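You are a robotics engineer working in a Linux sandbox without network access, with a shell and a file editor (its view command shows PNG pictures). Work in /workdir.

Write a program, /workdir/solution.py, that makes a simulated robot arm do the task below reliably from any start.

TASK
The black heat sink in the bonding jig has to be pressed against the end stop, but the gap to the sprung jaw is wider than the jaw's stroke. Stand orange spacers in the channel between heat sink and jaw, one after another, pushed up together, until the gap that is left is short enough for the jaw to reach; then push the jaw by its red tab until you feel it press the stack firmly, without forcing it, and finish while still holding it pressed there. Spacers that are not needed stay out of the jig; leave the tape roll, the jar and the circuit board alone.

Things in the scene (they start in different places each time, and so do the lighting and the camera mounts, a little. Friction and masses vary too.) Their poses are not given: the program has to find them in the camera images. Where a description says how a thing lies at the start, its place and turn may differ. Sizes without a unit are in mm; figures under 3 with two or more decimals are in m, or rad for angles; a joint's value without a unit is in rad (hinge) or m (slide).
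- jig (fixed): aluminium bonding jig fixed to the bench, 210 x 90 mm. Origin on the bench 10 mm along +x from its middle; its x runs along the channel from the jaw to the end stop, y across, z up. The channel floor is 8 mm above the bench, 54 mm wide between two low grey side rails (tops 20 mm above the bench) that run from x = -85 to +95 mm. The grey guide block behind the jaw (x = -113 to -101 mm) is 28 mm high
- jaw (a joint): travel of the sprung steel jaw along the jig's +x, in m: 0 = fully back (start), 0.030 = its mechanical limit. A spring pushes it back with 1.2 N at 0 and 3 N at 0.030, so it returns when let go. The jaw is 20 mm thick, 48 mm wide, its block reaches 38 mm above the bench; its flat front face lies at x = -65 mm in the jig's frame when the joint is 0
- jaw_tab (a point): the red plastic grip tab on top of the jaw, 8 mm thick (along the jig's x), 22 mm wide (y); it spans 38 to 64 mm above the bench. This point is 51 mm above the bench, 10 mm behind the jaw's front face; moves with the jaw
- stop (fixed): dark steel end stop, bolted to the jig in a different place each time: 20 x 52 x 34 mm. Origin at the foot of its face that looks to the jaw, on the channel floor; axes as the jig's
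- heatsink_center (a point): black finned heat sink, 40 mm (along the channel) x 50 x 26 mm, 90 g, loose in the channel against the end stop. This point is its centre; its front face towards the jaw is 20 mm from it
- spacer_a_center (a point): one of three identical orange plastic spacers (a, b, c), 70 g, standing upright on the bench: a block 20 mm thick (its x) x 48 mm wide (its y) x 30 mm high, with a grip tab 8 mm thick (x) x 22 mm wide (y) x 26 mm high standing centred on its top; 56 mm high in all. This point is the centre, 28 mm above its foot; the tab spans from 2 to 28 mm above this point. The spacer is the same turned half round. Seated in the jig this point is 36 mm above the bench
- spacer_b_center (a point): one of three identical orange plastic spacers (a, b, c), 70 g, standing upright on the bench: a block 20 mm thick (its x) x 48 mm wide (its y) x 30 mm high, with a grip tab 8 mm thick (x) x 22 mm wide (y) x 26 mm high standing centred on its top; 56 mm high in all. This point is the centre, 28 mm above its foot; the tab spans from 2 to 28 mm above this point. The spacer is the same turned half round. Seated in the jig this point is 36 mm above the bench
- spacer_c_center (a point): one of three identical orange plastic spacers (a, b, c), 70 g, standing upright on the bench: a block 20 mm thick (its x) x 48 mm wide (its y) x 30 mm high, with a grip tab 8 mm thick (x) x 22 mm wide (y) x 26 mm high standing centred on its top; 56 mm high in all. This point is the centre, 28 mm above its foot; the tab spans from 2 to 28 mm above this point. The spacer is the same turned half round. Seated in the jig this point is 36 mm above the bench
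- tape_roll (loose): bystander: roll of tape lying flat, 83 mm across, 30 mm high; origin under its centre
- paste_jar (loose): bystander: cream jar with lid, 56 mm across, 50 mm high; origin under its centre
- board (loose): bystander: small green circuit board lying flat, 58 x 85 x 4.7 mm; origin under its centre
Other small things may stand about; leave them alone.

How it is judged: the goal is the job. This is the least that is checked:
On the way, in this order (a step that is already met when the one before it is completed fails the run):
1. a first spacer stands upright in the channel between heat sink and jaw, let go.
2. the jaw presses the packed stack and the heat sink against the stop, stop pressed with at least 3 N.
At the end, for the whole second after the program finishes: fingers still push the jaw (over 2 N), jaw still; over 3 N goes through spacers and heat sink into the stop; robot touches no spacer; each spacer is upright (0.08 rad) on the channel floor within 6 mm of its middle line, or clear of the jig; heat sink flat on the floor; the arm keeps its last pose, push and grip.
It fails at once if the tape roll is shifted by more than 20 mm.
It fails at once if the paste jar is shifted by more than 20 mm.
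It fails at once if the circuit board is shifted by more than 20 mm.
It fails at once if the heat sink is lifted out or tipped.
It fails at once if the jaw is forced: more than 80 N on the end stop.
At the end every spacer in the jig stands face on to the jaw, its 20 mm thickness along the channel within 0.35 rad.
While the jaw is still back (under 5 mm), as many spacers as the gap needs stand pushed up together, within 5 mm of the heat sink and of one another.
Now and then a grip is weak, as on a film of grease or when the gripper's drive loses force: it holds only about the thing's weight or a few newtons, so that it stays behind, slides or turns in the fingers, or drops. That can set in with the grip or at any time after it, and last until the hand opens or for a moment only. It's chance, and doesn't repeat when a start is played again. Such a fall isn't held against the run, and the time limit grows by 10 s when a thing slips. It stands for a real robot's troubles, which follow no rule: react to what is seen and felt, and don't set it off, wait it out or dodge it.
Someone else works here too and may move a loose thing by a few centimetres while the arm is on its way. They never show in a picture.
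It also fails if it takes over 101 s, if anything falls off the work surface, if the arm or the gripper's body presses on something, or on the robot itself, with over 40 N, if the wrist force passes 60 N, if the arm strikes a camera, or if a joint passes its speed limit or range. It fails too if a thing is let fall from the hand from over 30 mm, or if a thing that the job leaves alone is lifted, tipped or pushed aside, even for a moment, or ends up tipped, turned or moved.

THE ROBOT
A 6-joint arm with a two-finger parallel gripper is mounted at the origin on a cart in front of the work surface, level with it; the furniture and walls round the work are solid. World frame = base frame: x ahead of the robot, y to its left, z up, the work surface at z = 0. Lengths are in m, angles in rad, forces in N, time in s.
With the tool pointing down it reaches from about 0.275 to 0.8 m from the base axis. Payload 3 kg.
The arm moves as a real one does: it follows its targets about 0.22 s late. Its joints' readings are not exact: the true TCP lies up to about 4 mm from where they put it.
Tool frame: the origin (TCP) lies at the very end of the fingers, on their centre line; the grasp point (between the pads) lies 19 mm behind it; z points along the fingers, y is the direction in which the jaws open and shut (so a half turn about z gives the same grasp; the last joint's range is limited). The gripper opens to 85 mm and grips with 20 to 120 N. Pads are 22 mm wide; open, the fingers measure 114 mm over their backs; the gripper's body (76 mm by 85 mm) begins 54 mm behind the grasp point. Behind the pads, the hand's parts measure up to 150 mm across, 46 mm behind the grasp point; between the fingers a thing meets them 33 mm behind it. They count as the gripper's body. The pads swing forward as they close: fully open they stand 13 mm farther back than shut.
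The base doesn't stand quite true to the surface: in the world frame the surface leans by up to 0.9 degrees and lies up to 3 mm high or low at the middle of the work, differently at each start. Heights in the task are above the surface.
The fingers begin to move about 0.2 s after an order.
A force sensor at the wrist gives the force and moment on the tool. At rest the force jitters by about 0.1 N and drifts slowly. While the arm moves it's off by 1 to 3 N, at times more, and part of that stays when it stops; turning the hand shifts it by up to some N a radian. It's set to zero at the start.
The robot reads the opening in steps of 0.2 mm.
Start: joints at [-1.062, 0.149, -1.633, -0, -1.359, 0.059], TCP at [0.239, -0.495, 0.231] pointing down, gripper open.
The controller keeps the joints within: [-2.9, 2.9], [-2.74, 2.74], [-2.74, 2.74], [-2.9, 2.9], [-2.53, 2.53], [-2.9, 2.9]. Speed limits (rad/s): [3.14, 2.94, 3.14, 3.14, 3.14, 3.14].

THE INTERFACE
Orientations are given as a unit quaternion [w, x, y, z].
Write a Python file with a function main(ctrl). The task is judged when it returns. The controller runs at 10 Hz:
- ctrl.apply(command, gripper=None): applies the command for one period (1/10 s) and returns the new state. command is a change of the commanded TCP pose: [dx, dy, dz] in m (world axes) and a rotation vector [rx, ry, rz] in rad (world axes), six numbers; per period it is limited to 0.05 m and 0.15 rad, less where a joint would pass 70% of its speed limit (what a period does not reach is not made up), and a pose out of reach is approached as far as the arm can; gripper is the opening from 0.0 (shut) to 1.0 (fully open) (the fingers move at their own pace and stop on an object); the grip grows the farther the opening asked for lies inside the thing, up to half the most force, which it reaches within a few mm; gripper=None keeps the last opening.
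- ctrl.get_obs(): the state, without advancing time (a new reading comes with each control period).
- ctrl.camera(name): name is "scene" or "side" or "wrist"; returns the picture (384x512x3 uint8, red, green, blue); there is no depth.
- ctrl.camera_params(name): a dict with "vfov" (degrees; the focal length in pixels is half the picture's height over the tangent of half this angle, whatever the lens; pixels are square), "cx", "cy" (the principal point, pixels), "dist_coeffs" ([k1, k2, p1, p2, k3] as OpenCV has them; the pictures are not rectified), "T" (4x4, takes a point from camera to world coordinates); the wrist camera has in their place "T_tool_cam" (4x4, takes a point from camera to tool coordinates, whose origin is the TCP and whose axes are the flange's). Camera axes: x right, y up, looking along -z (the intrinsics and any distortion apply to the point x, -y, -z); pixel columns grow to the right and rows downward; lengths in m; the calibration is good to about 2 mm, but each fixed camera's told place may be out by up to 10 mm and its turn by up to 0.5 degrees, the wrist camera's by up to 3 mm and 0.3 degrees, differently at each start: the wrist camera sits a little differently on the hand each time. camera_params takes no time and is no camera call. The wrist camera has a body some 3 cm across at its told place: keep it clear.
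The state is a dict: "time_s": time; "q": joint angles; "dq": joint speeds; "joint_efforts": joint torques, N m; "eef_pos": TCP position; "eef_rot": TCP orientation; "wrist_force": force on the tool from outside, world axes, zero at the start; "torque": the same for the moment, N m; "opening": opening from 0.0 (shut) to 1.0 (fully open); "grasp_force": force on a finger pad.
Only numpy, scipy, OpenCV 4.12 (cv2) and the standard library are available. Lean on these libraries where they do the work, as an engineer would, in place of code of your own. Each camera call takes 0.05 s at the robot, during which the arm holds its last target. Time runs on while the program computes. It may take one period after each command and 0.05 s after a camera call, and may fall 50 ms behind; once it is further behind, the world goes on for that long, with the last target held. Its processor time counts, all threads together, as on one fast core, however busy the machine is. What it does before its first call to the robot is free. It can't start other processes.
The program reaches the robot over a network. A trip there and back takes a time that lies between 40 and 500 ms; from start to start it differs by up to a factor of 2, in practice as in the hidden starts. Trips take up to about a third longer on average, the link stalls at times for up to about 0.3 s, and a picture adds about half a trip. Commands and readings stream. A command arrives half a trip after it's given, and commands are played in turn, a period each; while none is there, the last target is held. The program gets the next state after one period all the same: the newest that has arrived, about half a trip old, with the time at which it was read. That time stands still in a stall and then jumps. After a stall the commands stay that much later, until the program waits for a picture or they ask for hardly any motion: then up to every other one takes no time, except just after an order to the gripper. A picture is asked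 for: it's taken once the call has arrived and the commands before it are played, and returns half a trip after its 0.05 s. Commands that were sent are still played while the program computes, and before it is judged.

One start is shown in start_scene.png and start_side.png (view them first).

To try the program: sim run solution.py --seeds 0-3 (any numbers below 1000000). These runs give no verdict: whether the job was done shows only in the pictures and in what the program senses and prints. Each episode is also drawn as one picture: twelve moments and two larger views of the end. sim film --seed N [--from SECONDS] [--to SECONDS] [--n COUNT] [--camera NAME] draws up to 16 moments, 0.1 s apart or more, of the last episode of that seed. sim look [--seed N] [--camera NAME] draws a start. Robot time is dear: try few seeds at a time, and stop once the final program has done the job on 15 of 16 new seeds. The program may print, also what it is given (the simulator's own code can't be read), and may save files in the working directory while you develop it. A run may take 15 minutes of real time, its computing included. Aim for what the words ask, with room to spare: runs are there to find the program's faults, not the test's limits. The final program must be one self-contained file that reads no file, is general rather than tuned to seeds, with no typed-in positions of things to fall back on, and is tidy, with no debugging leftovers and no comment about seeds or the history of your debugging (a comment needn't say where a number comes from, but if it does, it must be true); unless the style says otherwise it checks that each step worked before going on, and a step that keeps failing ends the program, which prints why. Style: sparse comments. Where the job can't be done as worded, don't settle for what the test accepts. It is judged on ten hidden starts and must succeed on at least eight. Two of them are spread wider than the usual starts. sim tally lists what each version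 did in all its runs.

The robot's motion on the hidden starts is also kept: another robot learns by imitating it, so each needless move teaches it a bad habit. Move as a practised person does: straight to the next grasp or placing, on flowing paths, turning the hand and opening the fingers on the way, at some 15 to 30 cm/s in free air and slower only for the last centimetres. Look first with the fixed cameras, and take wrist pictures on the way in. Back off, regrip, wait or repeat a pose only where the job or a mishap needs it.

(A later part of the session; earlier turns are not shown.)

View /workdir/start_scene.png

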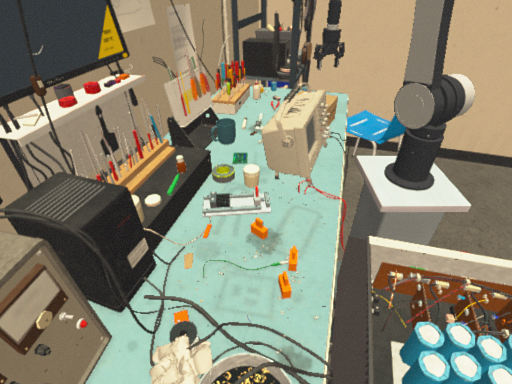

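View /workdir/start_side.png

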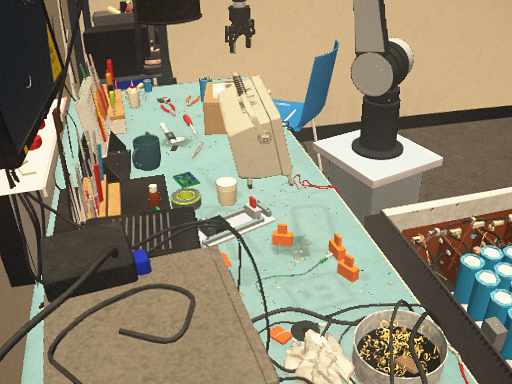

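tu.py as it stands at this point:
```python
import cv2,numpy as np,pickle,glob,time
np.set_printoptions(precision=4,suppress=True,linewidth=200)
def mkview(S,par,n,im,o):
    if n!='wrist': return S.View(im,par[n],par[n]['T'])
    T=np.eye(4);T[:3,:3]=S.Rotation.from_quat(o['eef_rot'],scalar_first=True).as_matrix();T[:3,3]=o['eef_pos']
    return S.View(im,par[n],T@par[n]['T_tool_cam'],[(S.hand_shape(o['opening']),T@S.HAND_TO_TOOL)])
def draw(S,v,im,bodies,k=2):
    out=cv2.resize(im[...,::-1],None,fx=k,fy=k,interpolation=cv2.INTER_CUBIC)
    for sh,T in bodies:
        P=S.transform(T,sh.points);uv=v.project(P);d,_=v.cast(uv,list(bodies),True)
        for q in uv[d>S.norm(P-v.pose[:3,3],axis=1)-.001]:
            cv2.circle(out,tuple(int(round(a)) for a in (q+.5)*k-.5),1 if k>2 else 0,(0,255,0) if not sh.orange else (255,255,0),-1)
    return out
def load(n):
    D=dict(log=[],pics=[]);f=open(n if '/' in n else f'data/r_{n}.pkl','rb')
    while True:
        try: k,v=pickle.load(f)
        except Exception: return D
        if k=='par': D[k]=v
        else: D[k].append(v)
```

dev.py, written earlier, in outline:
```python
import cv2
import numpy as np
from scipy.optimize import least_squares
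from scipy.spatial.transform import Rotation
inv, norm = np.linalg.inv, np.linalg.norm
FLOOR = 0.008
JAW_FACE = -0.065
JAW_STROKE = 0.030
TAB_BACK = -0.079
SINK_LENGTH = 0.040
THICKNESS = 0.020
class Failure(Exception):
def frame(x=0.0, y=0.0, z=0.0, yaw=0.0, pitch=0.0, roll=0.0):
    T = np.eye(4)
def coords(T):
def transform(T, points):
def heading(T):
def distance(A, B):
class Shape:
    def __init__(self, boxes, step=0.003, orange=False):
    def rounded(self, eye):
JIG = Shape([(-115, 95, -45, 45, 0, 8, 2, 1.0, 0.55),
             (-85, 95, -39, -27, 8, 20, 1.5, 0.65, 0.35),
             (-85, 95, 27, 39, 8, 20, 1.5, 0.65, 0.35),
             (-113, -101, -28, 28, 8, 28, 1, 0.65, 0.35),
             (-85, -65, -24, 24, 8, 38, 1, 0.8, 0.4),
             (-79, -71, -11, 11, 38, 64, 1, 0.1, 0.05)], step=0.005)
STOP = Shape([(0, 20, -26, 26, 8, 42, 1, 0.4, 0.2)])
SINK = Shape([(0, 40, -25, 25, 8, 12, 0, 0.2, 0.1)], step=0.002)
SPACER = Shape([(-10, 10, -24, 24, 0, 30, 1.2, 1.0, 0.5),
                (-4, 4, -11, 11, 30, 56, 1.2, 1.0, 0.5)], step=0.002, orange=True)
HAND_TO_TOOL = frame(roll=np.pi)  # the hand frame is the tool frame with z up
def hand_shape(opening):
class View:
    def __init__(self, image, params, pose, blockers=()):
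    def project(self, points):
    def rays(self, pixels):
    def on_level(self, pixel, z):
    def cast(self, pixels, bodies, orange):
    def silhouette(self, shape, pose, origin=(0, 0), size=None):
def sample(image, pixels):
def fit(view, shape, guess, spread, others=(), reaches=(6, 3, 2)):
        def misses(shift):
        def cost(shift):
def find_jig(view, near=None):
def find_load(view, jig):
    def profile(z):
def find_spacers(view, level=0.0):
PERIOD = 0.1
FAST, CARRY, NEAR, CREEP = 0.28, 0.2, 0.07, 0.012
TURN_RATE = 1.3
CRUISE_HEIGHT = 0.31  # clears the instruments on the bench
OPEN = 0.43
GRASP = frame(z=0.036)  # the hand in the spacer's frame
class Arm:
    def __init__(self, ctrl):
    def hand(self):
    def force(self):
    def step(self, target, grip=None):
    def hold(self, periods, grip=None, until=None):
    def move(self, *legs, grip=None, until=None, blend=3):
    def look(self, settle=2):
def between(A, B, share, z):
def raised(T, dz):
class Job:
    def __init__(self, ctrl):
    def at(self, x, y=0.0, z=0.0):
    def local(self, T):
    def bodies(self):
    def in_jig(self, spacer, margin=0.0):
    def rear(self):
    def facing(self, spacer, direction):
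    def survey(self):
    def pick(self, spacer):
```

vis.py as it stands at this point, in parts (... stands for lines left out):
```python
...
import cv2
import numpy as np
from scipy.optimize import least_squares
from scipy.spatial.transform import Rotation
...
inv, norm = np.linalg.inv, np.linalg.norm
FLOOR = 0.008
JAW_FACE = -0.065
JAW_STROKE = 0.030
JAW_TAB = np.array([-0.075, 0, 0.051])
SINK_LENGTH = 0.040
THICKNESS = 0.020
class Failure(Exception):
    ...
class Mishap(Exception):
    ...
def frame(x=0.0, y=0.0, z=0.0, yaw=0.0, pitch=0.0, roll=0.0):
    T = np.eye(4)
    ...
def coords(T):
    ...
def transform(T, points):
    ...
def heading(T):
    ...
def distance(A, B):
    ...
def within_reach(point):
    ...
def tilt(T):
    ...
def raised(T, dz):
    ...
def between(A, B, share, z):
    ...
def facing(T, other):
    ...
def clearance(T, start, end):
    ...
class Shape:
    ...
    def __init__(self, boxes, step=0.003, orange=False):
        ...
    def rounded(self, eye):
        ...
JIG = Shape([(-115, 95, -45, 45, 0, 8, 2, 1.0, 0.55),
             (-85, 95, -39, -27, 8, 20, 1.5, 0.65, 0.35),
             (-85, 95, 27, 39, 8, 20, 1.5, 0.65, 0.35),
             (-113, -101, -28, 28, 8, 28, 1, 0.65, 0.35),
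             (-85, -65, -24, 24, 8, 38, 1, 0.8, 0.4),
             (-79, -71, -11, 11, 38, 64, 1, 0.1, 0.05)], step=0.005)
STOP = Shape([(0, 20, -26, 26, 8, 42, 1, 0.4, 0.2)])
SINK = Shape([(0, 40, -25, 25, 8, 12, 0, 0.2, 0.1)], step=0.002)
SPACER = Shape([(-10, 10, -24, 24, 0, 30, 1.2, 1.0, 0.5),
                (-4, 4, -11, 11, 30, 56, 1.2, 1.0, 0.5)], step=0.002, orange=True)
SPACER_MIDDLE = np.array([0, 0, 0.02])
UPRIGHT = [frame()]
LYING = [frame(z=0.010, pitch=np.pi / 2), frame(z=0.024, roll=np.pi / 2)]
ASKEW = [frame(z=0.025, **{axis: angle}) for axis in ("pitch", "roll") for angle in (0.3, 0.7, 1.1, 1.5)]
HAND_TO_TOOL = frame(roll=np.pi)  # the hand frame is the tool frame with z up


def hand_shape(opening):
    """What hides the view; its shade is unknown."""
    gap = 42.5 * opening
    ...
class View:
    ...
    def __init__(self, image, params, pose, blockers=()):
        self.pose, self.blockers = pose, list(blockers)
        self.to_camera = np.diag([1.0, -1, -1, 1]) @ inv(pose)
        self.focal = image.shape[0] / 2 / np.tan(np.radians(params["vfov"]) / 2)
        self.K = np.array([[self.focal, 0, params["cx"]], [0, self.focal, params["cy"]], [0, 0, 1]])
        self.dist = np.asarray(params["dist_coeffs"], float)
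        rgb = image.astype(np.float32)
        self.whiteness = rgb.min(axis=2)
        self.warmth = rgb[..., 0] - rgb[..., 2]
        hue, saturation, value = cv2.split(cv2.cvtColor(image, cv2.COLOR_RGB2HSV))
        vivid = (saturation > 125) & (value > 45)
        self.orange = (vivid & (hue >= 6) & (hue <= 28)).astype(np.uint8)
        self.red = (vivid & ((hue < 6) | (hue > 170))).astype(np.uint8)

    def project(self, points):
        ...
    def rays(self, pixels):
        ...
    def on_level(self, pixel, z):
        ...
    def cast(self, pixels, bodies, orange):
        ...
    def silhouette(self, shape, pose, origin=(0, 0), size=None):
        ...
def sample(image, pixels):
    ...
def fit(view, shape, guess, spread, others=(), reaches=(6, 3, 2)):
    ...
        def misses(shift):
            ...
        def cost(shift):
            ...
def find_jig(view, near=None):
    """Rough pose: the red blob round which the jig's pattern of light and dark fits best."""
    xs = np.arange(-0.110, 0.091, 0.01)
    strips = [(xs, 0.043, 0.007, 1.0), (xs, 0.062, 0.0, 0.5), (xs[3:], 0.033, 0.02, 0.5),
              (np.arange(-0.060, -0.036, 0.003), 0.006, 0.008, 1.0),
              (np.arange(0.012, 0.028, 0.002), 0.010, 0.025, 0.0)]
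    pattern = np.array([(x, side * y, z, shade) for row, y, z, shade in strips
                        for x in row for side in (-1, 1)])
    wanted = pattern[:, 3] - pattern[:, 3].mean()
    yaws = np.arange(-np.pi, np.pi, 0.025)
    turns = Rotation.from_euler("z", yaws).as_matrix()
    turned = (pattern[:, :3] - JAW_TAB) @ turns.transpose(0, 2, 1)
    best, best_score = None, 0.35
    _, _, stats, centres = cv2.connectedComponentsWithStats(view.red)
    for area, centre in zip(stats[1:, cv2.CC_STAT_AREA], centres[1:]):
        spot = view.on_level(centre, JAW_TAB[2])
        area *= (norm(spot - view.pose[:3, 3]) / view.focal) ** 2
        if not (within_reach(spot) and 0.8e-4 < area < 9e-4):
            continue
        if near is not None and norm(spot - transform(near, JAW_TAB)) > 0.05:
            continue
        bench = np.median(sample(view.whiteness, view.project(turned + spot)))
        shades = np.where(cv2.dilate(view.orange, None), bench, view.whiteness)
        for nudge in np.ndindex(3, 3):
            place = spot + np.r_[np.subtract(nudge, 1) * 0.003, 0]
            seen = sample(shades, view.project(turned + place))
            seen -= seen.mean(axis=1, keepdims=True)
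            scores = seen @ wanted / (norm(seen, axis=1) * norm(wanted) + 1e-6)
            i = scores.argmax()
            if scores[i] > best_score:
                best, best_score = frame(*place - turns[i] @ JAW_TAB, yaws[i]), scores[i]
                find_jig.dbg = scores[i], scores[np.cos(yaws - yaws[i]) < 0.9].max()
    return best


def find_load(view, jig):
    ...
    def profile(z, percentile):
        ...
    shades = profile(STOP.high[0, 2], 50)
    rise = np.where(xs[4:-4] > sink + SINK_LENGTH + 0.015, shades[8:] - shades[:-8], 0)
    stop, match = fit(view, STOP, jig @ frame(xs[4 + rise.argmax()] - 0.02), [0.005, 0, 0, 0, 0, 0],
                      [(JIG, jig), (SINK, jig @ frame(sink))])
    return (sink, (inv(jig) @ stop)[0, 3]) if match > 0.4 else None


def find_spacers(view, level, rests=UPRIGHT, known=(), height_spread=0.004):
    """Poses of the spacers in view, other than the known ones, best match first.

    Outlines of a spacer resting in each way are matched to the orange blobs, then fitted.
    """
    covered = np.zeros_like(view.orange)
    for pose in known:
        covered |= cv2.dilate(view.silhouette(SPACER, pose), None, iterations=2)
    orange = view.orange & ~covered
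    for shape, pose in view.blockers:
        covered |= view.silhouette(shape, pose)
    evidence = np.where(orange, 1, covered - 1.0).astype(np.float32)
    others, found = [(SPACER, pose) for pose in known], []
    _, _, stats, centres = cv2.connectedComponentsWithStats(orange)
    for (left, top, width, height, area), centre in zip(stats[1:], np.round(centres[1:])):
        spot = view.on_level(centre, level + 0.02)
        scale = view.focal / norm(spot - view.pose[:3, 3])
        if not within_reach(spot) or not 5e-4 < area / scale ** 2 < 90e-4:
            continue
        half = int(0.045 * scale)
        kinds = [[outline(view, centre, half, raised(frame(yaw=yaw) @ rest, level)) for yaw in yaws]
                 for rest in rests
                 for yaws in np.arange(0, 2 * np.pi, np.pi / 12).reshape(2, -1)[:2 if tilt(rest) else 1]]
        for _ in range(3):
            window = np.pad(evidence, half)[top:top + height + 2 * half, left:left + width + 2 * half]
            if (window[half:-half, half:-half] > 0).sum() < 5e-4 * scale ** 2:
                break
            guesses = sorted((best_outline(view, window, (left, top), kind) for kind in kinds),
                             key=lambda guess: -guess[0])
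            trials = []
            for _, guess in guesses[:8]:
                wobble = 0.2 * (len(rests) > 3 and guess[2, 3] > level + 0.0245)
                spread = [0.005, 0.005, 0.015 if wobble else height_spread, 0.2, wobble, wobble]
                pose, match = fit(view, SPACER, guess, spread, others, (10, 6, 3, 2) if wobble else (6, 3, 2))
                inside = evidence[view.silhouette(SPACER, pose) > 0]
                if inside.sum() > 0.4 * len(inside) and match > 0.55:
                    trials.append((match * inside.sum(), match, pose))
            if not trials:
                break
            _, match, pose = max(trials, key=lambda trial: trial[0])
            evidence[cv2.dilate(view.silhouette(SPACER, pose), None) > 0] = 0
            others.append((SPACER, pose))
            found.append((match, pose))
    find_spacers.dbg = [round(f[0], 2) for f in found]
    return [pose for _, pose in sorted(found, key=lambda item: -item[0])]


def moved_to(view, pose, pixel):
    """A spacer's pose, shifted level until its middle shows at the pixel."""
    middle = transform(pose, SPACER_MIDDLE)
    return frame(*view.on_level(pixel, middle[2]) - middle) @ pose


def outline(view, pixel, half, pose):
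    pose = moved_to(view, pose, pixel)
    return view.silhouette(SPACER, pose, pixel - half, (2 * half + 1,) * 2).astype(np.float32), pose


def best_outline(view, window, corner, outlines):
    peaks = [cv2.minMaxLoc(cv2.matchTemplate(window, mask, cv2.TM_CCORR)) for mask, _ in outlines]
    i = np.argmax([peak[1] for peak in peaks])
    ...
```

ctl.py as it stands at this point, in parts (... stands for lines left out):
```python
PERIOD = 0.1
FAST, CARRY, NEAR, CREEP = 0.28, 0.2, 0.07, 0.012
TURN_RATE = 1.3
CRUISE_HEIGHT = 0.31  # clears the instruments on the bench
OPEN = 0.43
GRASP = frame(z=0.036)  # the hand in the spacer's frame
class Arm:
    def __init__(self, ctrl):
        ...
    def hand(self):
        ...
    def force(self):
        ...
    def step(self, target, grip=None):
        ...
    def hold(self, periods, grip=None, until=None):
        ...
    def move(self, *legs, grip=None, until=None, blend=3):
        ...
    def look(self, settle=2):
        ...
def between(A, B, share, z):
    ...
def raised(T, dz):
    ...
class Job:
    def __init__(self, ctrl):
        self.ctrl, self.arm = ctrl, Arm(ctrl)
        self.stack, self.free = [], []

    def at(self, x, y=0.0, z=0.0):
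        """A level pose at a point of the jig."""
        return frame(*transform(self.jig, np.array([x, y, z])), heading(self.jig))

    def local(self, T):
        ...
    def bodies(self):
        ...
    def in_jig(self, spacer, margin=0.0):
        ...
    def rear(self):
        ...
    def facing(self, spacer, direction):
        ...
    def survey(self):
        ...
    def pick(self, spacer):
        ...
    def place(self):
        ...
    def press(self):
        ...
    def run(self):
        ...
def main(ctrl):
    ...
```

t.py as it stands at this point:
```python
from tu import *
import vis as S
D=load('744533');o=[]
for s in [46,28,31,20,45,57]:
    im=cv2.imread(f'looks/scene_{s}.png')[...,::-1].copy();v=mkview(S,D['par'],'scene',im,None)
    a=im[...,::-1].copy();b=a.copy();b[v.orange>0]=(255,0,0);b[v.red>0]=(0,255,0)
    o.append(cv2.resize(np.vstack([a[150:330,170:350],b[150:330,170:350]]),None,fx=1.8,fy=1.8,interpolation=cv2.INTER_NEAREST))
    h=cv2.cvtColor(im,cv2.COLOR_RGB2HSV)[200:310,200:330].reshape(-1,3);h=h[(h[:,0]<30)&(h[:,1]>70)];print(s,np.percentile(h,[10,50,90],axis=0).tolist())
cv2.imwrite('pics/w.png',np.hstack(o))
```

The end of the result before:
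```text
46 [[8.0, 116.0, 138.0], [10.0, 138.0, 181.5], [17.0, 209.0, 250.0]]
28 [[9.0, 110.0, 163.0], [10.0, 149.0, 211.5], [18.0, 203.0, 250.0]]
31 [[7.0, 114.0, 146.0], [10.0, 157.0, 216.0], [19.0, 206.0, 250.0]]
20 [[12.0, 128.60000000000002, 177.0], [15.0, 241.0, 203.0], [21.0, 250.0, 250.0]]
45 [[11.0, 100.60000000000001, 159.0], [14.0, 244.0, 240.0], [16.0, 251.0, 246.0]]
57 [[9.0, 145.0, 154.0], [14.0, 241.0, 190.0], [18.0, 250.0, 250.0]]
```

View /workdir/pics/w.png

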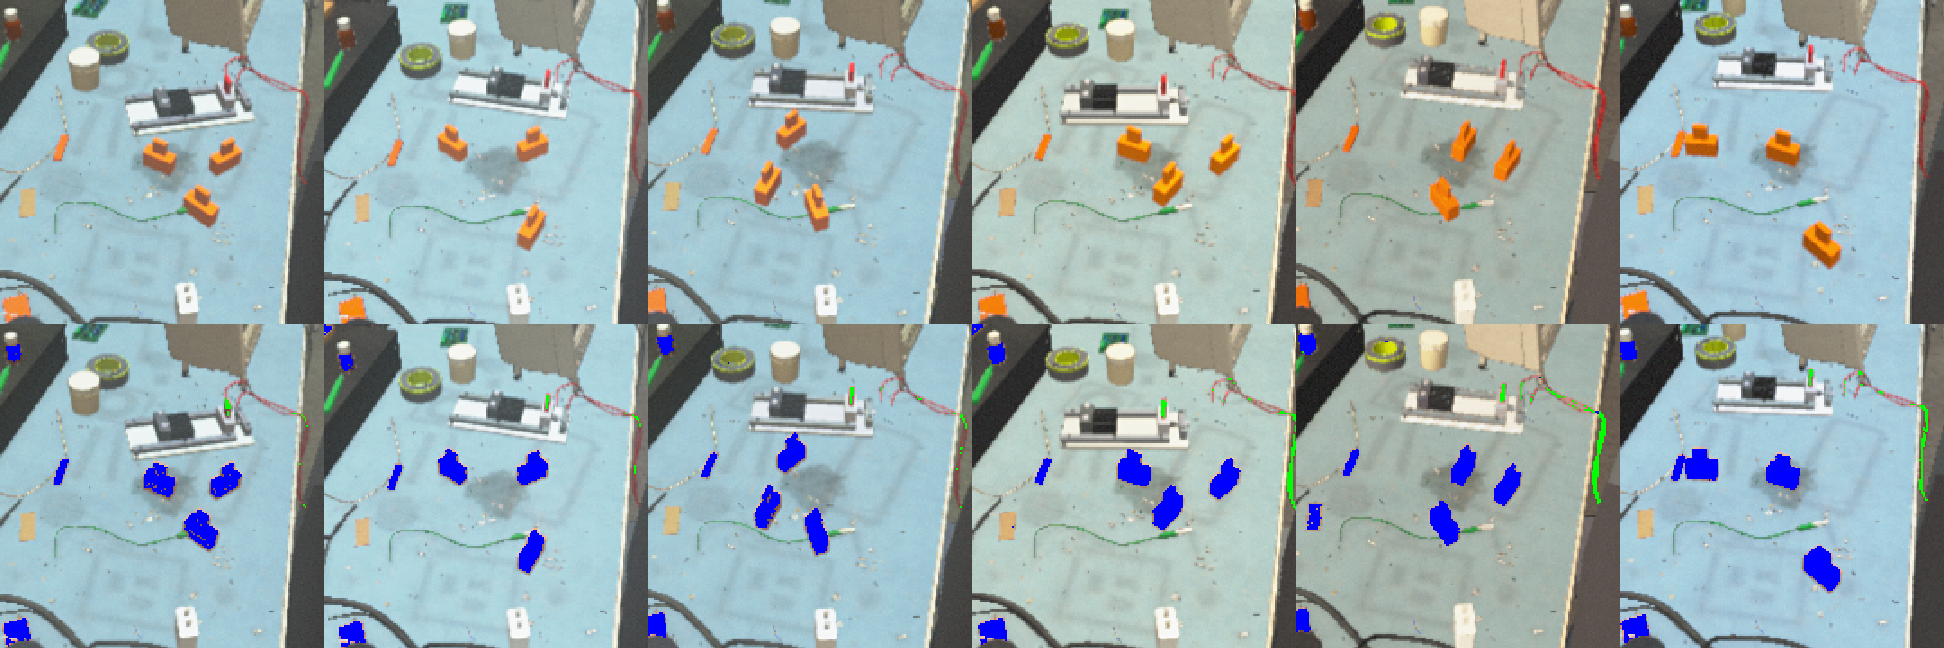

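```bash
cd /workdir; python - <<'E'
s=open('vis.py').read()
s=s.replace('''        vivid = (saturation > 125) & (value > 45)
        self.orange = (vivid & (hue >= 6) & (hue <= 28)).astype(np.uint8)
        self.red = (vivid & ((hue < 6) | (hue > 170))).astype(np.uint8)
''','''        self.orange = ((hue >= 5) & (hue <= 28) & (saturation > 95) & (value > 45)).astype(np.uint8)
        self.redness = saturation * ((hue < 5) | (hue > 165)) * (value > 45)
''')
s=s.replace('''    _, _, stats, centres = cv2.connectedComponentsWithStats(view.red)
    for area, centre in zip(stats[1:, cv2.CC_STAT_AREA], centres[1:]):
        spot = view.on_level(centre, JAW_TAB[2])
        area *=''','''    for (*_, area), centre in blobs(view.redness > 80) + blobs(view.redness > 140):
        spot = view.on_level(centre, JAW_TAB[2])
        area *=''')
s=s.replace("def fit(",'''def blobs(mask):
    _, _, stats, centres = cv2.connectedComponentsWithStats(mask.astype(np.uint8))
    return [(box, centre) for box, centre in zip(stats[1:], centres[1:]) if box[-1] > 8]


def fit(''')
s=s.replace("for angle in (0.3, 0.7, 1.1, 1.5)]","for angle in (0.1, 0.55, 1.0, 1.5)]")
a=s.index('def find_spacers');b=s.index('def moved_to')
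s=s[:a]+'''def find_spacers(view, level, known=(), fallen=False, height_spread=0.004):
    """Poses of the spacers in view, best match first, leaving out those among the known bodies.

    Outlines of a spacer resting in each way are matched to the orange blobs, then fitted.
    """
    covered = np.zeros_like(view.orange)
    for shape, pose in known:
        if shape is SPACER:
            covered |= cv2.dilate(view.silhouette(SPACER, pose), None, iterations=2)
    orange = view.orange & ~covered
    for shape, pose in view.blockers:
        covered |= view.silhouette(shape, pose)
    evidence = np.where(orange, 1, covered - 1.0).astype(np.float32)
    level_spread = [0.005, 0.005, height_spread, 0.2, 0, 0]
    searches = [(UPRIGHT, level_spread, (6, 3, 2))]
    if fallen:
        searches += [(LYING, level_spread, (6, 3, 2)), (ASKEW, [0.01, 0.01, 0.02, 0.2, 0.3, 0.3], (10, 6, 3, 2))]
    known, found = list(known), []
    for (left, top, width, height, area), centre in blobs(orange):
        spot = view.on_level(centre, level + 0.02)
        scale = view.focal / norm(spot - view.pose[:3, 3])
        if not within_reach(spot) or area > 90e-4 * scale ** 2:
            continue
        half = int(0.045 * scale)
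        while (evidence[top:top + height, left:left + width] > 0).sum() > 5e-4 * scale ** 2:
            window = np.pad(evidence, half)[top:top + height + 2 * half, left:left + width + 2 * half]
            best_score, best = 0, None
            for rests, spread, reaches in searches:
                guesses = [best_outline(view, window, (left, top), half, raised(frame(yaw=yaw) @ rest, level))
                           for rest in rests for yaw in ((0, np.pi) if tilt(rest) else (0,))]
                for _, guess in sorted(guesses, key=lambda item: -item[0])[:8]:
                    pose, match = fit(view, SPACER, guess, spread, known, reaches)
                    inside = evidence[view.silhouette(SPACER, pose) > 0]
                    if match > 0.55 and inside.sum() > 0.4 * len(inside) and match * inside.sum() > best_score:
                        best_score, best = match * inside.sum(), (match, pose)
                if best and best[0] > 0.82:
                    break
            if not best:
                break
            evidence[cv2.dilate(view.silhouette(SPACER, best[1]), None) > 0] = 0
            known.append((SPACER, best[1]))
            found.append(best)
    find_spacers.dbg = [round(f[0], 2) for f in found]
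    return [pose for _, pose in sorted(found, key=lambda item: -item[0])]


def best_outline(view, window, corner, half, rest):
    """Best score and pose for a spacer resting so, over the window and half a turn."""
    centre = np.add(corner, np.array(window.shape[::-1]) // 2 - half)
    best = (-np.inf, None)
    for yaw in np.arange(0, np.pi, np.pi / 12):
        pose = moved_to(view, frame(yaw=yaw) @ rest, centre)
        outline = view.silhouette(SPACER, pose, centre - half, (2 * half + 1,) * 2).astype(np.float32)
        _, score, _, place = cv2.minMaxLoc(cv2.matchTemplate(window, outline, cv2.TM_CCORR))
        if score > best[0]:
            best = score, moved_to(view, pose, np.add(place, corner))
    return best


'''+s[b:s.index('\n\ndef outline')]
open('vis.py','w').write(s)
E
cat > ctl.py <<'E'


# ------------------------------------------------------------------ motion

PERIOD = 0.1
FAST, CARRY, LIFT, NEAR = 0.28, 0.22, 0.15, 0.08
TURN_RATE, TILT_RATE = 1.4, 0.8
CRUISE_HEIGHT = 0.31  # clears the instruments on the bench
OPEN, STROKE = 0.43, 0.085
SQUEEZE = 0.0012  # a light grip: the tab slides in the pads before anything is forced
GRASP = frame(z=0.036)  # the hand in the spacer's frame


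class Arm:
    def __init__(self, ctrl):
        self.ctrl, self.state = ctrl, ctrl.get_obs()
        self.target, self.grip = self.hand, 1.0

    @property
    def hand(self):
        tool = frame(*self.state["eef_pos"])
        tool[:3, :3] = Rotation.from_quat(np.roll(self.state["eef_rot"], -1)).as_matrix()
        return tool @ HAND_TO_TOOL

    @property
    def force(self):
        return np.asarray(self.state["wrist_force"])

    def empty(self):
        return self.state["opening"] < self.grip + 0.004 and self.state["grasp_force"] < 3

    def step(self, target):
        turn = Rotation.from_matrix(target[:3, :3] @ self.target[:3, :3].T).as_rotvec()
        self.state = self.ctrl.apply(np.r_[target[:3, 3] - self.target[:3, 3], turn], self.grip)
        self.target = target

    def hold(self, periods, until=None):
        for _ in range(periods):
            if until and until():
                return True
            self.step(self.target)
        return bool(until and until())

    def move(self, *legs, until=None, blend=3):
        """Flow through legs of (pose, speed[, opening from there on]). True if until() cut it short."""
        knots, times, grips = [coords(self.target)], [0.0], []
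        for pose, speed, *grip in legs:
            change = coords(pose) - knots[-1]
            times.append(times[-1] + max(norm(change[:3]) / speed, abs(change[3]) / TURN_RATE,
                                         norm(change[4:]) / TILT_RATE, 1e-3))
            knots.append(knots[-1] + change)
            grips += [(times[-1], opening) for opening in grip]
        ticks = np.arange(2 - blend, np.ceil(times[-1] / PERIOD) + blend) * PERIOD
        path = [np.convolve(np.interp(ticks, times, axis), np.ones(blend) / blend, "valid")
                for axis in np.transpose(knots)]
        for tick, point in zip(ticks, np.transpose(path)):
            while grips and grips[0][0] <= tick + PERIOD:
                self.grip = grips.pop(0)[1]
            self.step(frame(*point))
            if until and until():
                return True
        return False

    def bump(self, limit):
        """A test for being pushed up by more than the limit from now on."""
        rest = self.force[2]
        return lambda: self.force[2] - rest > limit

    def grasp(self, width=0.022):
        self.hold(2)
        self.grip = (width - SQUEEZE) / STROKE
        if not self.hold(15, until=lambda: self.state["grasp_force"] > 8) and self.empty():
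            raise Mishap("the fingers closed on nothing")

    def release(self):
        self.grip = OPEN
        self.hold(3)

    def look(self, settle=3):
        self.hold(settle)
        image, params = self.ctrl.camera("wrist"), self.ctrl.camera_params("wrist")
        self.state = self.ctrl.get_obs()
        return View(image, params, self.hand @ HAND_TO_TOOL @ params["T_tool_cam"],
                    [(hand_shape(self.state["opening"]), self.hand)])


# --------------------------------------------------------------------- job

MAX_MISHAPS = 6
UPRIGHT_TILT = 0.15
PRESS_FORCE = 13.0


class Job:
    def __init__(self, ctrl):
        self.ctrl, self.arm = ctrl, Arm(ctrl)
        self.stack, self.free = [], []

    def run(self):
        self.survey()
        mishaps = 0
        for _ in range(15):
            try:
                if self.advance():
                    return
            except Mishap as mishap:
                print("Mishap:", mishap)
                mishaps += 1
                if mishaps > MAX_MISHAPS:
                    raise Failure(f"too many mishaps, the last: {mishap}")
                self.take_stock()
        raise Failure("the spacers cannot be put in order")

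    def advance(self):
        """Do what is next; True when the jaw is pressed."""
        self.free.sort(key=lambda spacer: distance(spacer, self.at(self.seat())))
        strays = [spacer for spacer in self.free if self.on_jig(spacer)]
        upright = [spacer for spacer in strays or self.free if tilt(spacer) < UPRIGHT_TILT]
        short = len(self.stack) < self.needed
        if short and upright:
            self.insert(upright[0])
        elif strays:
            self.move_aside(strays[0])
        elif not short:
            self.press()
            return True
        elif not self.free:
            raise Mishap("no spacer in sight")
        elif ready := [spacer for spacer in self.free if self.ready_to_stand(spacer)]:
            self.stand_up(ready[0])
        else:
            self.move_aside(self.free[0])
        return False

    # What is where

    def at(self, x, y=0.0, z=0.0):
        """A level pose at a point of the jig."""
        return frame(*transform(self.jig, np.array([x, y, z])), heading(self.jig))

    def local(self, T):
        return (inv(self.jig) @ T)[:3, 3]

    def bodies(self):
        return [(JIG, self.jig), (STOP, self.jig @ frame(self.stop)), (SINK, self.jig @ frame(self.sink)),
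                *((SPACER, self.jig @ spacer) for spacer in self.stack)]

    def seat(self):
        """Where the next spacer's middle belongs once all is packed against the stop."""
        return self.stop - SINK_LENGTH - THICKNESS * (len(self.stack) + 0.5)

    def rear(self):
        """Where the stack now ends towards the jaw."""
        return self.stack[-1][0, 3] - THICKNESS / 2 if self.stack else self.sink

    def on_jig(self, spacer):
        x, y, _ = transform(inv(self.jig) @ spacer, SPACER.points).T
        return bool(((np.abs(x + 0.01) < 0.102) & (np.abs(y) < 0.042)).any())

    def in_channel(self, spacer):
        _, y, z = self.local(spacer)
        return self.on_jig(spacer) and abs(y) < 0.007 and z < FLOOR + 0.006

    def forget(self, spacer):
        self.free = [other for other in self.free if other is not spacer]

    def notice(self, view, level, fallen=False):
        """Bring the list of free spacers up to date from a wrist picture; returns those seen."""
        seen = [spacer for spacer in find_spacers(view, level, self.bodies(), fallen)
                if self.local(spacer)[2] < 0.03 or distance(spacer, self.jig) < 0.17]
        for spacer in seen:
            old = min(self.free, key=lambda other: distance(other, spacer), default=None)
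            if old is not None and distance(old, spacer) < 0.045:
                self.forget(old)
        self.free += seen
        return seen

    def refit(self, view, held=()):
        """Measure the jig, the stop and the stack afresh. A spacer that is not there leaves the stack."""
        jig, match = fit(view, JIG, self.jig, [0.002, 0.002, 0.002, 0.01, 0.002, 0.002], [*self.bodies()[1:], *held])
        if match < 0.4:
            raise Mishap("the jig is not seen clearly")
        self.jig = jig
        bodies = [*self.bodies(), *held]
        stop, match2 = fit(view, *bodies.pop(1), [0.002, 0, 0, 0, 0, 0], bodies)
        print("  refit", coords(jig), match, self.stop, self.local(stop)[0], match2) #D
        if match2 > 0.6 and not self.stack:
            self.sink += self.local(stop)[0] - self.stop
            self.stop = self.local(stop)[0]
        while self.stack:
            last = self.jig @ self.stack.pop()
            last, match = fit(view, SPACER, last, [0.004, 0.003, 0, 0.05, 0, 0], [*self.bodies(), *held], (10, 5, 3, 2))
            print("  last", self.local(last), match, "seat", self.seat()) #D
            if match > 0.6:
                self.stack.append(inv(self.jig) @ last)
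                break

    def survey(self):
        """Find things with the fixed cameras, then measure the gap on the way in over the jig."""
        arm, rough, spacers = self.arm, None, []
        for name in ("scene", "side"):
            params = self.ctrl.camera_params(name)
            view = View(self.ctrl.camera(name), params, params["T"])
            rough = find_jig(view) if rough is None else rough
            spacers = max(spacers, find_spacers(view, 0.0, height_spread=0)[:3], key=len)
            if rough is not None and len(spacers) == 3:
                break
        if rough is None:
            raise Failure("the fixed cameras do not show the jig")
        print(coords(rough), find_jig.dbg, find_spacers.dbg) #D
        start, above = arm.target, rough @ frame(-0.03, 0.02, 0.19)
        arm.move((between(start, above, 0.15, CRUISE_HEIGHT), FAST, OPEN),
                 (between(start, above, 0.85, CRUISE_HEIGHT), FAST), (above, FAST), blend=4)
        for _ in range(3):
            view = arm.look(2)
            guess = find_jig(view, rough)
            self.jig, match = fit(view, JIG, rough if guess is None else guess,
                                  [0.01, 0.01, 0.005, 0.05, 0.003, 0.003])
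            if match > 0.55 and (load := find_load(view, self.jig)):
                break
        else:
            raise Failure("the wrist camera does not show the jig and its load")
        self.sink, self.stop = load
        gap = self.stop - SINK_LENGTH - JAW_FACE
        self.needed = int(np.ceil((gap - (JAW_STROKE - 0.002)) / THICKNESS))
        print(f"The gap of {gap * 1000:.0f} mm needs {self.needed} spacer(s).")
        if not 1 <= self.needed <= 3:
            raise Failure("the gap cannot be bridged with one to three spacers")
        shift = transform(self.jig, JAW_TAB) - transform(rough, JAW_TAB)
        self.free = [frame(*shift) @ spacer for spacer in spacers]
        self.notice(view, self.jig[2, 3])
        self.trouble = self.jig
        print(coords(self.jig), match, load, len(self.free)) #D

    def take_stock(self):
        """Look from above at the jig and at the place of the last trouble."""
        x, y, _ = self.local(self.trouble)
        self.fly(self.at(np.clip(x, -0.08, 0.02) - 0.05, np.clip(0.6 * y, -0.15, 0.15), 0.18))
        view = self.arm.look()
        try:
            self.refit(view)
        except Mishap as mishap:
            print("Mishap:", mishap)
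        if self.stack and self.rear() < self.seat() + THICKNESS / 2 - 0.003:
            self.stack.pop()
        self.free = [spacer for spacer in self.free if distance(spacer, self.trouble) > 0.04]
        self.notice(view, self.jig[2, 3], fallen=True)
        print("  stock", len(self.stack), [(self.local(s).round(3), round(tilt(s), 2)) for s in self.free], find_spacers.dbg) #D

    # Handling spacers

    def fly(self, goal, opening=OPEN):
        """Take the empty hand to a pose, rising clear of all tabs first."""
        start, clear = self.arm.target, self.jig[2, 3] + 0.086
        self.arm.grip = max(self.arm.grip, OPEN) if self.arm.grip < OPEN else self.arm.grip
        legs = [(goal, FAST)]
        if start[2, 3] < clear - 0.01:
            out = raised(start, clear - start[2, 3])
            legs[:0] = [(out, LIFT, opening), (between(out, goal, 0.2, clear + 0.005), FAST)]
        self.arm.move(*legs)

    def pick(self, spacer):
        arm = self.arm
        self.trouble = spacer
        hover = facing(frame(*spacer[:3, 3], heading(spacer)), self.jig) @ frame(-0.012, 0, 0.082)
        self.fly(hover)
        seen = [other for other in self.notice(arm.look(), spacer[2, 3]) if distance(other, spacer) < 0.07]
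        if not seen:
            raise Mishap("the spacer is not standing where it was")
        print("spacer", coords(spacer)[:4], find_spacers.dbg) #D
        self.trouble = spacer = min(seen, key=lambda other: distance(other, spacer))
        self.forget(spacer)
        spacer = facing(spacer, hover)
        print("      ", coords(spacer)[:4]) #D
        if arm.move((spacer @ frame(z=0.072), 0.12), (spacer @ GRASP, NEAR), until=arm.bump(10)):
            raise Mishap("the fingers came down on something")
        arm.grasp()
        print("grip", arm.state["opening"], arm.state["grasp_force"], arm.force) #D
        return spacer

    def haul(self, *legs):
        """Move with a spacer in hand, minding where it was last felt."""
        def lost():
            if not self.arm.empty():
                self.trouble = self.arm.hand
            return self.arm.empty()

        if self.arm.move(*legs, until=lost):
            raise Mishap("the spacer slipped out of the fingers")

    def entry(self):
        """Where a spacer goes down into the channel, clear of both stack and jaw."""
        touch = self.rear() - THICKNESS / 2
        return max(touch - 0.006, (touch + JAW_FACE + THICKNESS / 2) / 2)

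    def carry(self, spacer):
        """Bring the held spacer in from the side, to hang over its place in the channel."""
        side = np.copysign(0.05, self.local(spacer)[1])
        beside = self.at(self.entry(), side)
        tabs = [self.at(JAW_TAB[0]), *(self.jig @ other for other in self.stack)]
        blocked = (any(clearance(other, spacer, beside) < 0.06 for other in self.free)
                   or any(clearance(tab, spacer, beside) < 0.042 for tab in tabs))
        height = 0.072 if blocked else 0.048
        beside = raised(beside, height) @ GRASP
        start = self.arm.target
        up = raised(start, beside[2, 3] - start[2, 3] - (0 if blocked else 0.012))
        self.haul((up, LIFT), (between(up, beside, 0.25, beside[2, 3]), CARRY), (beside, CARRY),
                  (self.at(self.entry(), 0, 0.048) @ GRASP, LIFT))

    def measure_grasp(self, view):
        """The hand in the held spacer's frame, allowing for a slide or turn in the pads."""
        hand, best, best_match = self.arm.hand, None, 0.6
        for slide, turn, slack in [(0, 0, 0), *((slide, turn, 0.1) for slide in (0, 0.007, 0.014)
                                                for turn in (0, -0.2, 0.2))]:
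            guess = hand @ frame(z=0.008, pitch=turn) @ frame(z=-0.008 - slide) @ inv(GRASP)
            held, match = fit(view, SPACER, guess, [0.003, 0.003, 0.004, 0.05, slack, 0], self.bodies(), (10, 5, 3, 2))
            if match > best_match:
                best, best_match = held, match
            if best_match > 0.8 and not slack:
                break
        print("held", None if best is None else coords(inv(best) @ hand), best_match, slack) #D
        return None if best is None or tilt(best) > 0.35 else inv(best) @ hand

    def insert(self, spacer):
        arm = self.arm
        spacer = self.pick(spacer)
        if self.in_channel(spacer):
            self.haul((raised(arm.target, 0.005), 0.04))
            return self.push_up(GRASP, [])
        try:
            self.carry(spacer)
        except Mishap as mishap:
            if distance(self.trouble, spacer) > 0.02 or self.regrips >= 3:
                raise
            print("Mishap:", mishap)
            self.regrips += 1
            return self.free.append(spacer)
        for _ in range(3):
            view = arm.look()
            if arm.empty():
                raise Mishap("the spacer slipped out of the fingers")
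            grasp = self.measure_grasp(view)
            if grasp is None:
                break
            try:
                self.refit(view, [(SPACER, arm.hand @ inv(grasp))])
            except Mishap:
                break
            if self.rear() - JAW_FACE < THICKNESS + 0.005:
                break
            if self.push_up(grasp, [(self.at(self.entry(), 0, 0.036) @ grasp, 0.05)]):
                return
            self.haul((self.at(self.entry(), 0, 0.048) @ grasp, NEAR))
        self.set_down(arm.hand @ inv(GRASP if grasp is None else grasp), heading(arm.target))
        raise Mishap("the spacer would not go in as it was held")

    def push_up(self, grasp, legs):
        """Lower the held spacer to just over the floor, push it up to the stack and let go.

        False if it came down on something early; it is then still held.
        """
        arm, touch, seat = self.arm, self.rear() - THICKNESS / 2, self.seat()
        rest, bumped, gripping = arm.force, arm.bump(6), arm.state["grasp_force"] > 8

        def place():
            return self.local(arm.hand @ inv(grasp))

        def packed():
            pushing = (rest - arm.force) @ self.jig[:3, 0]
            return place()[2] < FLOOR + 0.004 and (pushing > 3 or place()[0] > seat + 0.0003)

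        def stop():
            return packed() or bumped() or arm.empty() or (gripping and arm.state["grasp_force"] < 8)

        if not arm.move(*legs, (self.at(touch - 0.002, 0, FLOOR + 0.008) @ grasp, 0.05),
                        (self.at(touch, 0, FLOOR + 0.002) @ grasp, 0.025),
                        (self.at(seat + 0.001, 0, FLOOR + 0.001) @ grasp, 0.015), until=stop):
            arm.hold(12, until=stop)
        print("  seated", place() - [seat, 0, FLOOR], arm.force - rest, arm.state["grasp_force"]) #D
        self.trouble = arm.hand
        if arm.empty():
            raise Mishap("the spacer slipped out of the fingers")
        if legs and self.local(arm.target @ inv(grasp))[2] > FLOOR + 0.004:
            return False
        arm.release()
        self.stack.append(frame(min(place()[0] + 0.001, seat), 0, FLOOR))
        return True

    def clear_spot(self):
        """A place on the bench beside the jig, on the spacers' side and away from the free ones."""
        spots = [self.at(x, self.side * 0.17) for x in (-0.01, -0.07, 0.05)]
        return max(spots, key=lambda spot: min([0.09, *(distance(spot, other) for other in self.free)]))

    def set_down(self, spacer, yaw):
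        """Carry the held spacer, as it hangs, to a clear spot and let go just over the bench."""
        arm, spot = self.arm, self.clear_spot()
        hang = arm.hand[2, 3] - transform(spacer, SPACER.corners)[..., 2].min()
        up = raised(arm.target, max(self.jig[2, 3] + 0.072 + hang - arm.target[2, 3], 0))
        down = frame(*spot[:3, 3], yaw) @ frame(z=hang + 0.003)
        self.haul((up, LIFT), (between(down, down, 0, up[2, 3]), CARRY), (raised(down, 0.025), LIFT))
        arm.move((down, 0.04), until=arm.bump(6))
        arm.hold(2)
        arm.release()
        self.trouble = spot

    def locate_fallen(self, spacer, hand):
        """Hover before taking a fallen spacer with the hand so, and measure it closely."""
        self.trouble = spacer
        self.forget(spacer)
        self.fly(frame(*hand[:2, 3], max(hand[2, 3] + 0.05, self.jig[2, 3] + 0.085), heading(hand)) @ frame(-0.02))
        slack = 0.1 * (self.on_jig(spacer) or abs(spacer[2, 2]) > 0.01)
        spacer, match = fit(self.arm.look(), SPACER, spacer, [0.006, 0.006, 0.003, 0.1, slack, slack],
                            self.bodies(), (14, 8, 4, 2))
        print("  fallen", self.local(spacer), tilt(spacer), match) #D
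        if match < 0.6:
            raise Mishap("the fallen spacer is not where it was")
        return spacer

    def move_aside(self, spacer):
        """Take a spacer by its tab however it lies, and lay it by the jig with the tab towards it."""
        arm = self.arm
        axis = 1 if abs(spacer[2, 1]) < 0.7 else 0

        def hand_for(spacer):
            x, y, z = transform(spacer, np.array([0, 0, 0.046]))
            hand = frame(x, y, 0, np.arctan2(spacer[1, axis], spacer[0, axis]) + np.pi / 2)
            return raised(hand, max(z - 0.006, self.at(*self.local(hand)[:2])[2, 3] + 0.005))

        first = facing(hand_for(spacer), self.jig)
        spacer = self.locate_fallen(spacer, first)
        hand = facing(hand_for(spacer), first)
        if arm.move((raised(hand, 0.04), 0.12), (raised(hand, 0.01), NEAR), (hand, 0.03), until=arm.bump(10)):
            raise Mishap("the fingers came down on something")
        arm.grasp(0.022 if axis else 0.008)
        tab_ahead = np.sign(hand[:3, 0] @ spacer[:3, 2]) if tilt(spacer) > 0.5 else 0
        self.set_down(spacer, heading(self.jig) - tab_ahead * self.side * np.pi / 2)
        if self.needed > len(self.stack) and not any(tilt(other) < UPRIGHT_TILT for other in self.free):
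            self.take_stock()

    def ready_to_stand(self, spacer):
        x, y, _ = self.local(spacer)
        return -self.side * spacer[:3, 2] @ self.jig[:3, 1] > 0.9 and abs(x) < 0.1 and 0.18 < self.side * y < 0.25

    def stand_up(self, spacer):
        """Take a lying spacer's tab with the hand leaning one way, and set it down leaning the other."""
        arm = self.arm

        def level_hand(spacer):
            return frame(*transform(spacer, np.array([0, 0, 0.040])), np.arctan2(-spacer[1, 2], -spacer[0, 2]))

        spacer = self.locate_fallen(spacer, level_hand(spacer))
        on_end = abs(spacer[2, 1]) > 0.7
        hand = level_hand(spacer) @ frame(z=0.003, pitch=-0.87)
        if arm.move((hand @ frame(z=0.045), 0.12), (hand @ frame(z=0.012), NEAR), (hand, 0.03), until=arm.bump(10)):
            raise Mishap("the fingers came down on something")
        arm.grasp(0.008 if on_end else 0.022)
        standing = frame(*hand[:2, 3], self.at(*self.local(hand)[:2])[2, 3], heading(hand))
        down = standing @ frame(z=0.044, pitch=np.pi / 2) @ inv(level_hand(spacer)) @ hand
        self.haul((raised(hand, 0.045), 0.1), (raised(down, 0.015), 0.1))
        arm.move((down, 0.03), until=arm.bump(5))
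        arm.hold(3)
        arm.release()
        self.free.append(standing @ frame(yaw=np.pi / 2 * on_end))

    # The jaw

    def press(self):
        arm, behind, height = self.arm, JAW_TAB[0] - 0.004 - 0.011, 0.046
        self.trouble = self.at(self.rear())
        over = self.at(behind - 0.007, 0, 0.084)
        if distance(arm.target, over) < 0.1 and arm.target[2, 3] < over[2, 3]:
            arm.move((raised(arm.target, over[2, 3] - arm.target[2, 3]), LIFT, 0.0), (over, LIFT))
        else:
            self.fly(over)
            arm.grip = 0.0
        self.refit(arm.look(2))
        if len(self.stack) < self.needed or self.rear() < self.seat() + THICKNESS / 2 - 0.003:
            raise Mishap("the stack is not packed")
        travel = self.seat() + THICKNESS / 2 - JAW_FACE
        rest = arm.force

        def push():
            return (rest - arm.force) @ self.jig[:3, 0]

        if arm.move((self.at(behind - 0.007, 0, height + 0.015), 0.12), (self.at(behind - 0.007, 0, height), NEAR),
                    (self.at(behind + travel - 0.003, 0, height), 0.05), until=arm.bump(12)):
            raise Mishap("the fingers came down on something")
        limit = self.at(behind + travel + 0.010, 0, height)
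        for _ in range(4):
            arm.move((limit, 0.004), until=lambda: push() > PRESS_FORCE - 3, blend=1)
            arm.hold(7)
            if push() < PRESS_FORCE:
                arm.move((arm.target @ frame(0.0007), 0.004))
                arm.hold(5)
            if push() >= PRESS_FORCE:
                break
        else:
            raise Failure("the jaw meets no resistance")
        moved = self.local(arm.hand)[0] - behind
        print("press", travel, moved, arm.force - rest) #D
        if abs(moved - travel) > 0.006:
            raise Failure(f"the jaw stopped after {moved * 1000:.0f} mm, not at the stack")
        print(f"Holding the jaw against the stack with {push():.0f} N.")


def main(ctrl):
    try:
        Job(ctrl).run()
    except Failure as failure:
        print("Stopped:", failure)
E
python - <<'E'
s=open('/workdir/ctl.py').read()
s=s.replace("        self.stack, self.free = [], []\n","        self.stack, self.free, self.regrips = [], [], 0\n")
s=s.replace("        self.trouble = self.jig\n","        self.side = np.copysign(1, sum(self.local(spacer)[1] for spacer in self.free))\n        self.trouble = self.at(0, self.side * 0.2)\n")
s=s.replace("self.arm.grip = max(self.arm.grip, OPEN) if self.arm.grip < OPEN else self.arm.grip","self.arm.grip = OPEN").replace("def fly(self, goal, opening=OPEN)","def fly(self, goal)").replace("(out, LIFT, opening)","(out, LIFT)")
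s=s.replace("self.side * 0.17","self.side * 0.16").replace("0.18 < self.side * y < 0.25","0.185 < self.side * y < 0.25")
open('/workdir/ctl.py','w').write(s)
E
sed -i 's/S.find_spacers(v,-.003,rests)/S.find_spacers(v,-.003,fallen=rests)/' t.py
cat > t.py <<'E'
from tu import *
import vis as S
D=load('744533')
for s in range(60):
    im=cv2.imread(f'looks/scene_{s}.png')[...,::-1].copy();t=time.process_time();v=mkview(S,D['par'],'scene',im,None);j=S.find_jig(v)
    sp=S.find_spacers(v,0,height_spread=0)
    if len(sp)!=3 or min(S.find_spacers.dbg)<.75 or S.find_jig.dbg[0]-S.find_jig.dbg[1]<.15: print(s,S.coords(j)[[0,1,3]].round(2) if j is not None else None,np.round(S.find_jig.dbg,2),[S.coords(x)[[0,1]].round(2).tolist() for x in sp],np.array(S.find_spacers.dbg),round(time.process_time()-t,2))
v=mkview(S,D['par'],*D['pics'][1][:3]);j=S.find_jig(v);j,m=S.fit(v,S.JIG,j,[0.01, 0.01, 0.005, 0.05, 0.003, 0.003])
for n,im,o,_ in D['pics'][1:]:
    v=mkview(S,D['par'],n,im,o)
    t=time.process_time();sp=S.find_spacers(v,-.003,[(S.JIG,j)],True);print([np.r_[x[:3,3],S.tilt(x)].round(3).tolist() for x in sp],np.array(S.find_spacers.dbg),round(time.process_time()-t,2))
E
python t.py
```

```text
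0 [0.56 0.19 0.16] [0.65 0.51] [[0.64, 0.3], [0.54, 0.33], [0.46, 0.41]] [0.98 0.96 0.93] 0.3
3 [0.46 0.13 0.41] [0.41 0.29] [[0.5, 0.37], [0.55, 0.32], [0.49, 0.28]] [0.87 0.81 0.83] 0.29
5 [0.6  0.15 0.11] [0.58 0.45] [[0.47, 0.39], [0.61, 0.27], [0.44, 0.33], [-0.03, 0.52]] [0.92 0.88 0.94 0.56] 0.36
16 [ 0.67  0.16 -0.02] [0.62 0.5 ] [[0.65, 0.29], [0.46, 0.35], [0.46, 0.46]] [0.89 0.88 0.85] 0.47
18 [0.59 0.2  0.06] [0.64 0.43] [[0.53, 0.38], [0.42, 0.37], [0.49, 0.32], [0.21, -0.81]] [0.55 0.9  0.92 0.95] 0.32
20 [ 0.58  0.12 -0.12] [0.57 0.53] [[0.54, 0.26], [0.49, 0.33], [0.4, 0.27]] [0.93 0.88 0.91] 0.25
23 [0.54 0.13 0.11] [0.57 0.36] [[0.5, 0.25], [0.47, 0.38], [0.6, 0.25]] [0.72 0.87 0.87] 0.26
25 [0.41 0.16 0.61] [0.58 0.44] [[0.53, 0.34], [0.43, 0.33], [0.59, 0.25]] [0.83 0.92 0.89] 0.25
45 [ 0.55  0.08 -0.02] [0.64 0.27] [[0.54, 0.25], [0.47, 0.28], [0.56, 0.37]] [0.85 0.78 0.66] 0.31
[[0.409, 0.368, -0.007, 0.0], [0.473, 0.371, -0.007, 0.0], [0.567, 0.366, -0.006, 0.0]] [0.88 0.95 0.96] 0.8
[[0.416, 0.379, -0.006, 0.0], [0.472, 0.369, -0.002, 0.0], [0.565, 0.364, -0.002, 0.0]] [0.94 0.99 1.  ] 0.08
[[0.517, 0.226, 0.046, 0.004], [0.565, 0.364, -0.002, 0.0], [0.417, 0.379, -0.002, 0.0]] [0.97 1.   0.84] 0.6
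[[0.565, 0.364, -0.003, 0.0], [0.413, 0.382, -0.006, 0.0], [0.518, 0.221, 0.012, 0.061]] [0.96 0.81 0.95] 0.65
[[0.565, 0.364, -0.002, 0.0], [0.518, 0.224, 0.021, 0.525]] [0.96 0.71] 0.47
[[0.579, 0.366, 0.01, 1.571]] [0.88] 0.96
[[0.418, 0.376, -0.0, 0.0], [0.221, 0.374, -0.006, 0.0]] [0.93 0.63] 0.72
[[0.421, 0.39, 0.011, 1.571], [0.255, 0.397, 0.041, 1.923]] [0.9 0.9] 0.61
[[0.519, 0.213, 0.015, 0.589], [0.421, 0.394, 0.009, 1.571], [0.583, 0.365, 0.011, 1.571]] [0.83 0.94 0.83] 0.84
```

```bash
cd /workdir; python - <<'E'
s=open('vis.py').read()
a=s.index('    xs = np.arange(-0.110');b=s.index('    yaws = np.arange(-np.pi')
s=s[:a]+'''    edge, middle = np.arange(-0.110, 0.091, 0.01), np.arange(-0.058, 0.091, 0.005)
    strips = [(edge, 0.043, 0.007, 1.0), (edge, 0.062, 0.0, 0.5), (edge[3:], 0.033, 0.02, 0.5),
              (middle, 0.006, 0.018, 1.0)]
    pattern = np.array([(x, side * y, z, shade) for row, y, z, shade in strips
                        for x in row for side in (-1, 1)])
    loads = np.arange(-0.005, 0.061, 0.008)
    wanted = pattern[:, 3:] * ((np.abs(pattern[:, 1:2]) > 0.01) | (np.abs(pattern[:, :1] - loads) > 0.03))
    wanted -= wanted.mean(axis=0)
    wanted /= norm(wanted, axis=0)
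'''+s[b:]
s=s.replace("scores = seen @ wanted / (norm(seen, axis=1) * norm(wanted) + 1e-6)","scores = (seen @ wanted).max(axis=1) / (norm(seen, axis=1) + 1e-6)")
s=s.replace("best, best_score = None, 0.35","best, best_score = None, 0.5")
s=s.replace('''UPRIGHT = [frame()]
LYING = [frame(z=0.010, pitch=np.pi / 2), frame(z=0.024, roll=np.pi / 2)]
''','''FLAT = [raised(rest, z) for z in (0, FLOOR, 0.02)
        for rest in (frame(), frame(z=0.010, pitch=np.pi / 2), frame(z=0.024, roll=np.pi / 2))]
''')
s=s.replace('''    level_spread = [0.005, 0.005, height_spread, 0.2, 0, 0]
    searches = [(UPRIGHT, level_spread, (6, 3, 2))]
    if fallen:
        searches += [(LYING, level_spread, (6, 3, 2)), (ASKEW, [0.01, 0.01, 0.02, 0.2, 0.3, 0.3], (10, 6, 3, 2))]
''','''    flat = [0.005, 0.005, height_spread, 0.2, 0, 0], (6, 3, 2)
    searches = [(FLAT[:1], *flat)]
    if fallen:
        searches += [(FLAT[1:3], *flat), (FLAT[3:], *flat),
                     (ASKEW, [0.01, 0.01, 0.02, 0.2, 0.3, 0.3], (10, 6, 3, 2))]
''')
s=s.replace('''        if not within_reach(spot) or area > 90e-4 * scale ** 2:
''','''        vivid = np.percentile(view.warmth[top:top + height, left:left + width], 92) > 125
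        if not (vivid and within_reach(spot) and area < 90e-4 * scale ** 2):
''').replace("best[0] > 0.82","best[0] > 0.85")
open('vis.py','w').write(s)
E
python t.py; cat > mk.sh <<'E'
cat vis.py ctl.py $1 wrap.txt > dev.py
E
sh mk.sh; python -c "import dev"
```

```text
5 [0.6  0.15 0.08] [0.71 0.57] [[0.47, 0.39], [0.61, 0.27], [0.44, 0.33]] [0.92 0.88 0.94] 0.42
23 [0.54 0.13 0.11] [0.72 0.36] [[0.5, 0.25], [0.47, 0.38], [0.6, 0.25]] [0.72 0.87 0.87] 0.37
45 [ 0.54  0.08 -0.02] [0.72 0.31] [[0.54, 0.25], [0.47, 0.28], [0.56, 0.37]] [0.85 0.78 0.66] 0.43
[[0.409, 0.368, -0.007, 0.0], [0.473, 0.371, -0.007, 0.0], [0.567, 0.366, -0.006, 0.0]] [0.88 0.95 0.96] 0.07
[[0.416, 0.379, -0.006, 0.0], [0.472, 0.369, -0.002, 0.0], [0.565, 0.364, -0.002, 0.0]] [0.94 0.99 1.  ] 0.1
[[0.517, 0.226, 0.046, 0.004], [0.422, 0.374, 0.007, 0.06], [0.565, 0.364, -0.002, 0.0]] [0.97 1.   1.  ] 1.87
[[0.565, 0.364, -0.003, 0.0], [0.413, 0.382, -0.006, 0.0], [0.518, 0.221, 0.012, 0.061]] [0.96 0.81 0.95] 1.13
[[0.565, 0.364, -0.002, 0.0], [0.518, 0.224, 0.021, 0.525]] [0.96 0.71] 0.81
[[0.579, 0.366, 0.01, 1.571]] [0.88] 1.55
[[0.418, 0.376, -0.0, 0.0]] [0.93] 0.42
[[0.421, 0.39, 0.011, 1.571]] [0.9] 0.19
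[[0.519, 0.213, 0.015, 0.589], [0.421, 0.393, 0.011, 1.571], [0.583, 0.365, 0.011, 1.571]] [0.83 0.94 0.87] 1.83
```

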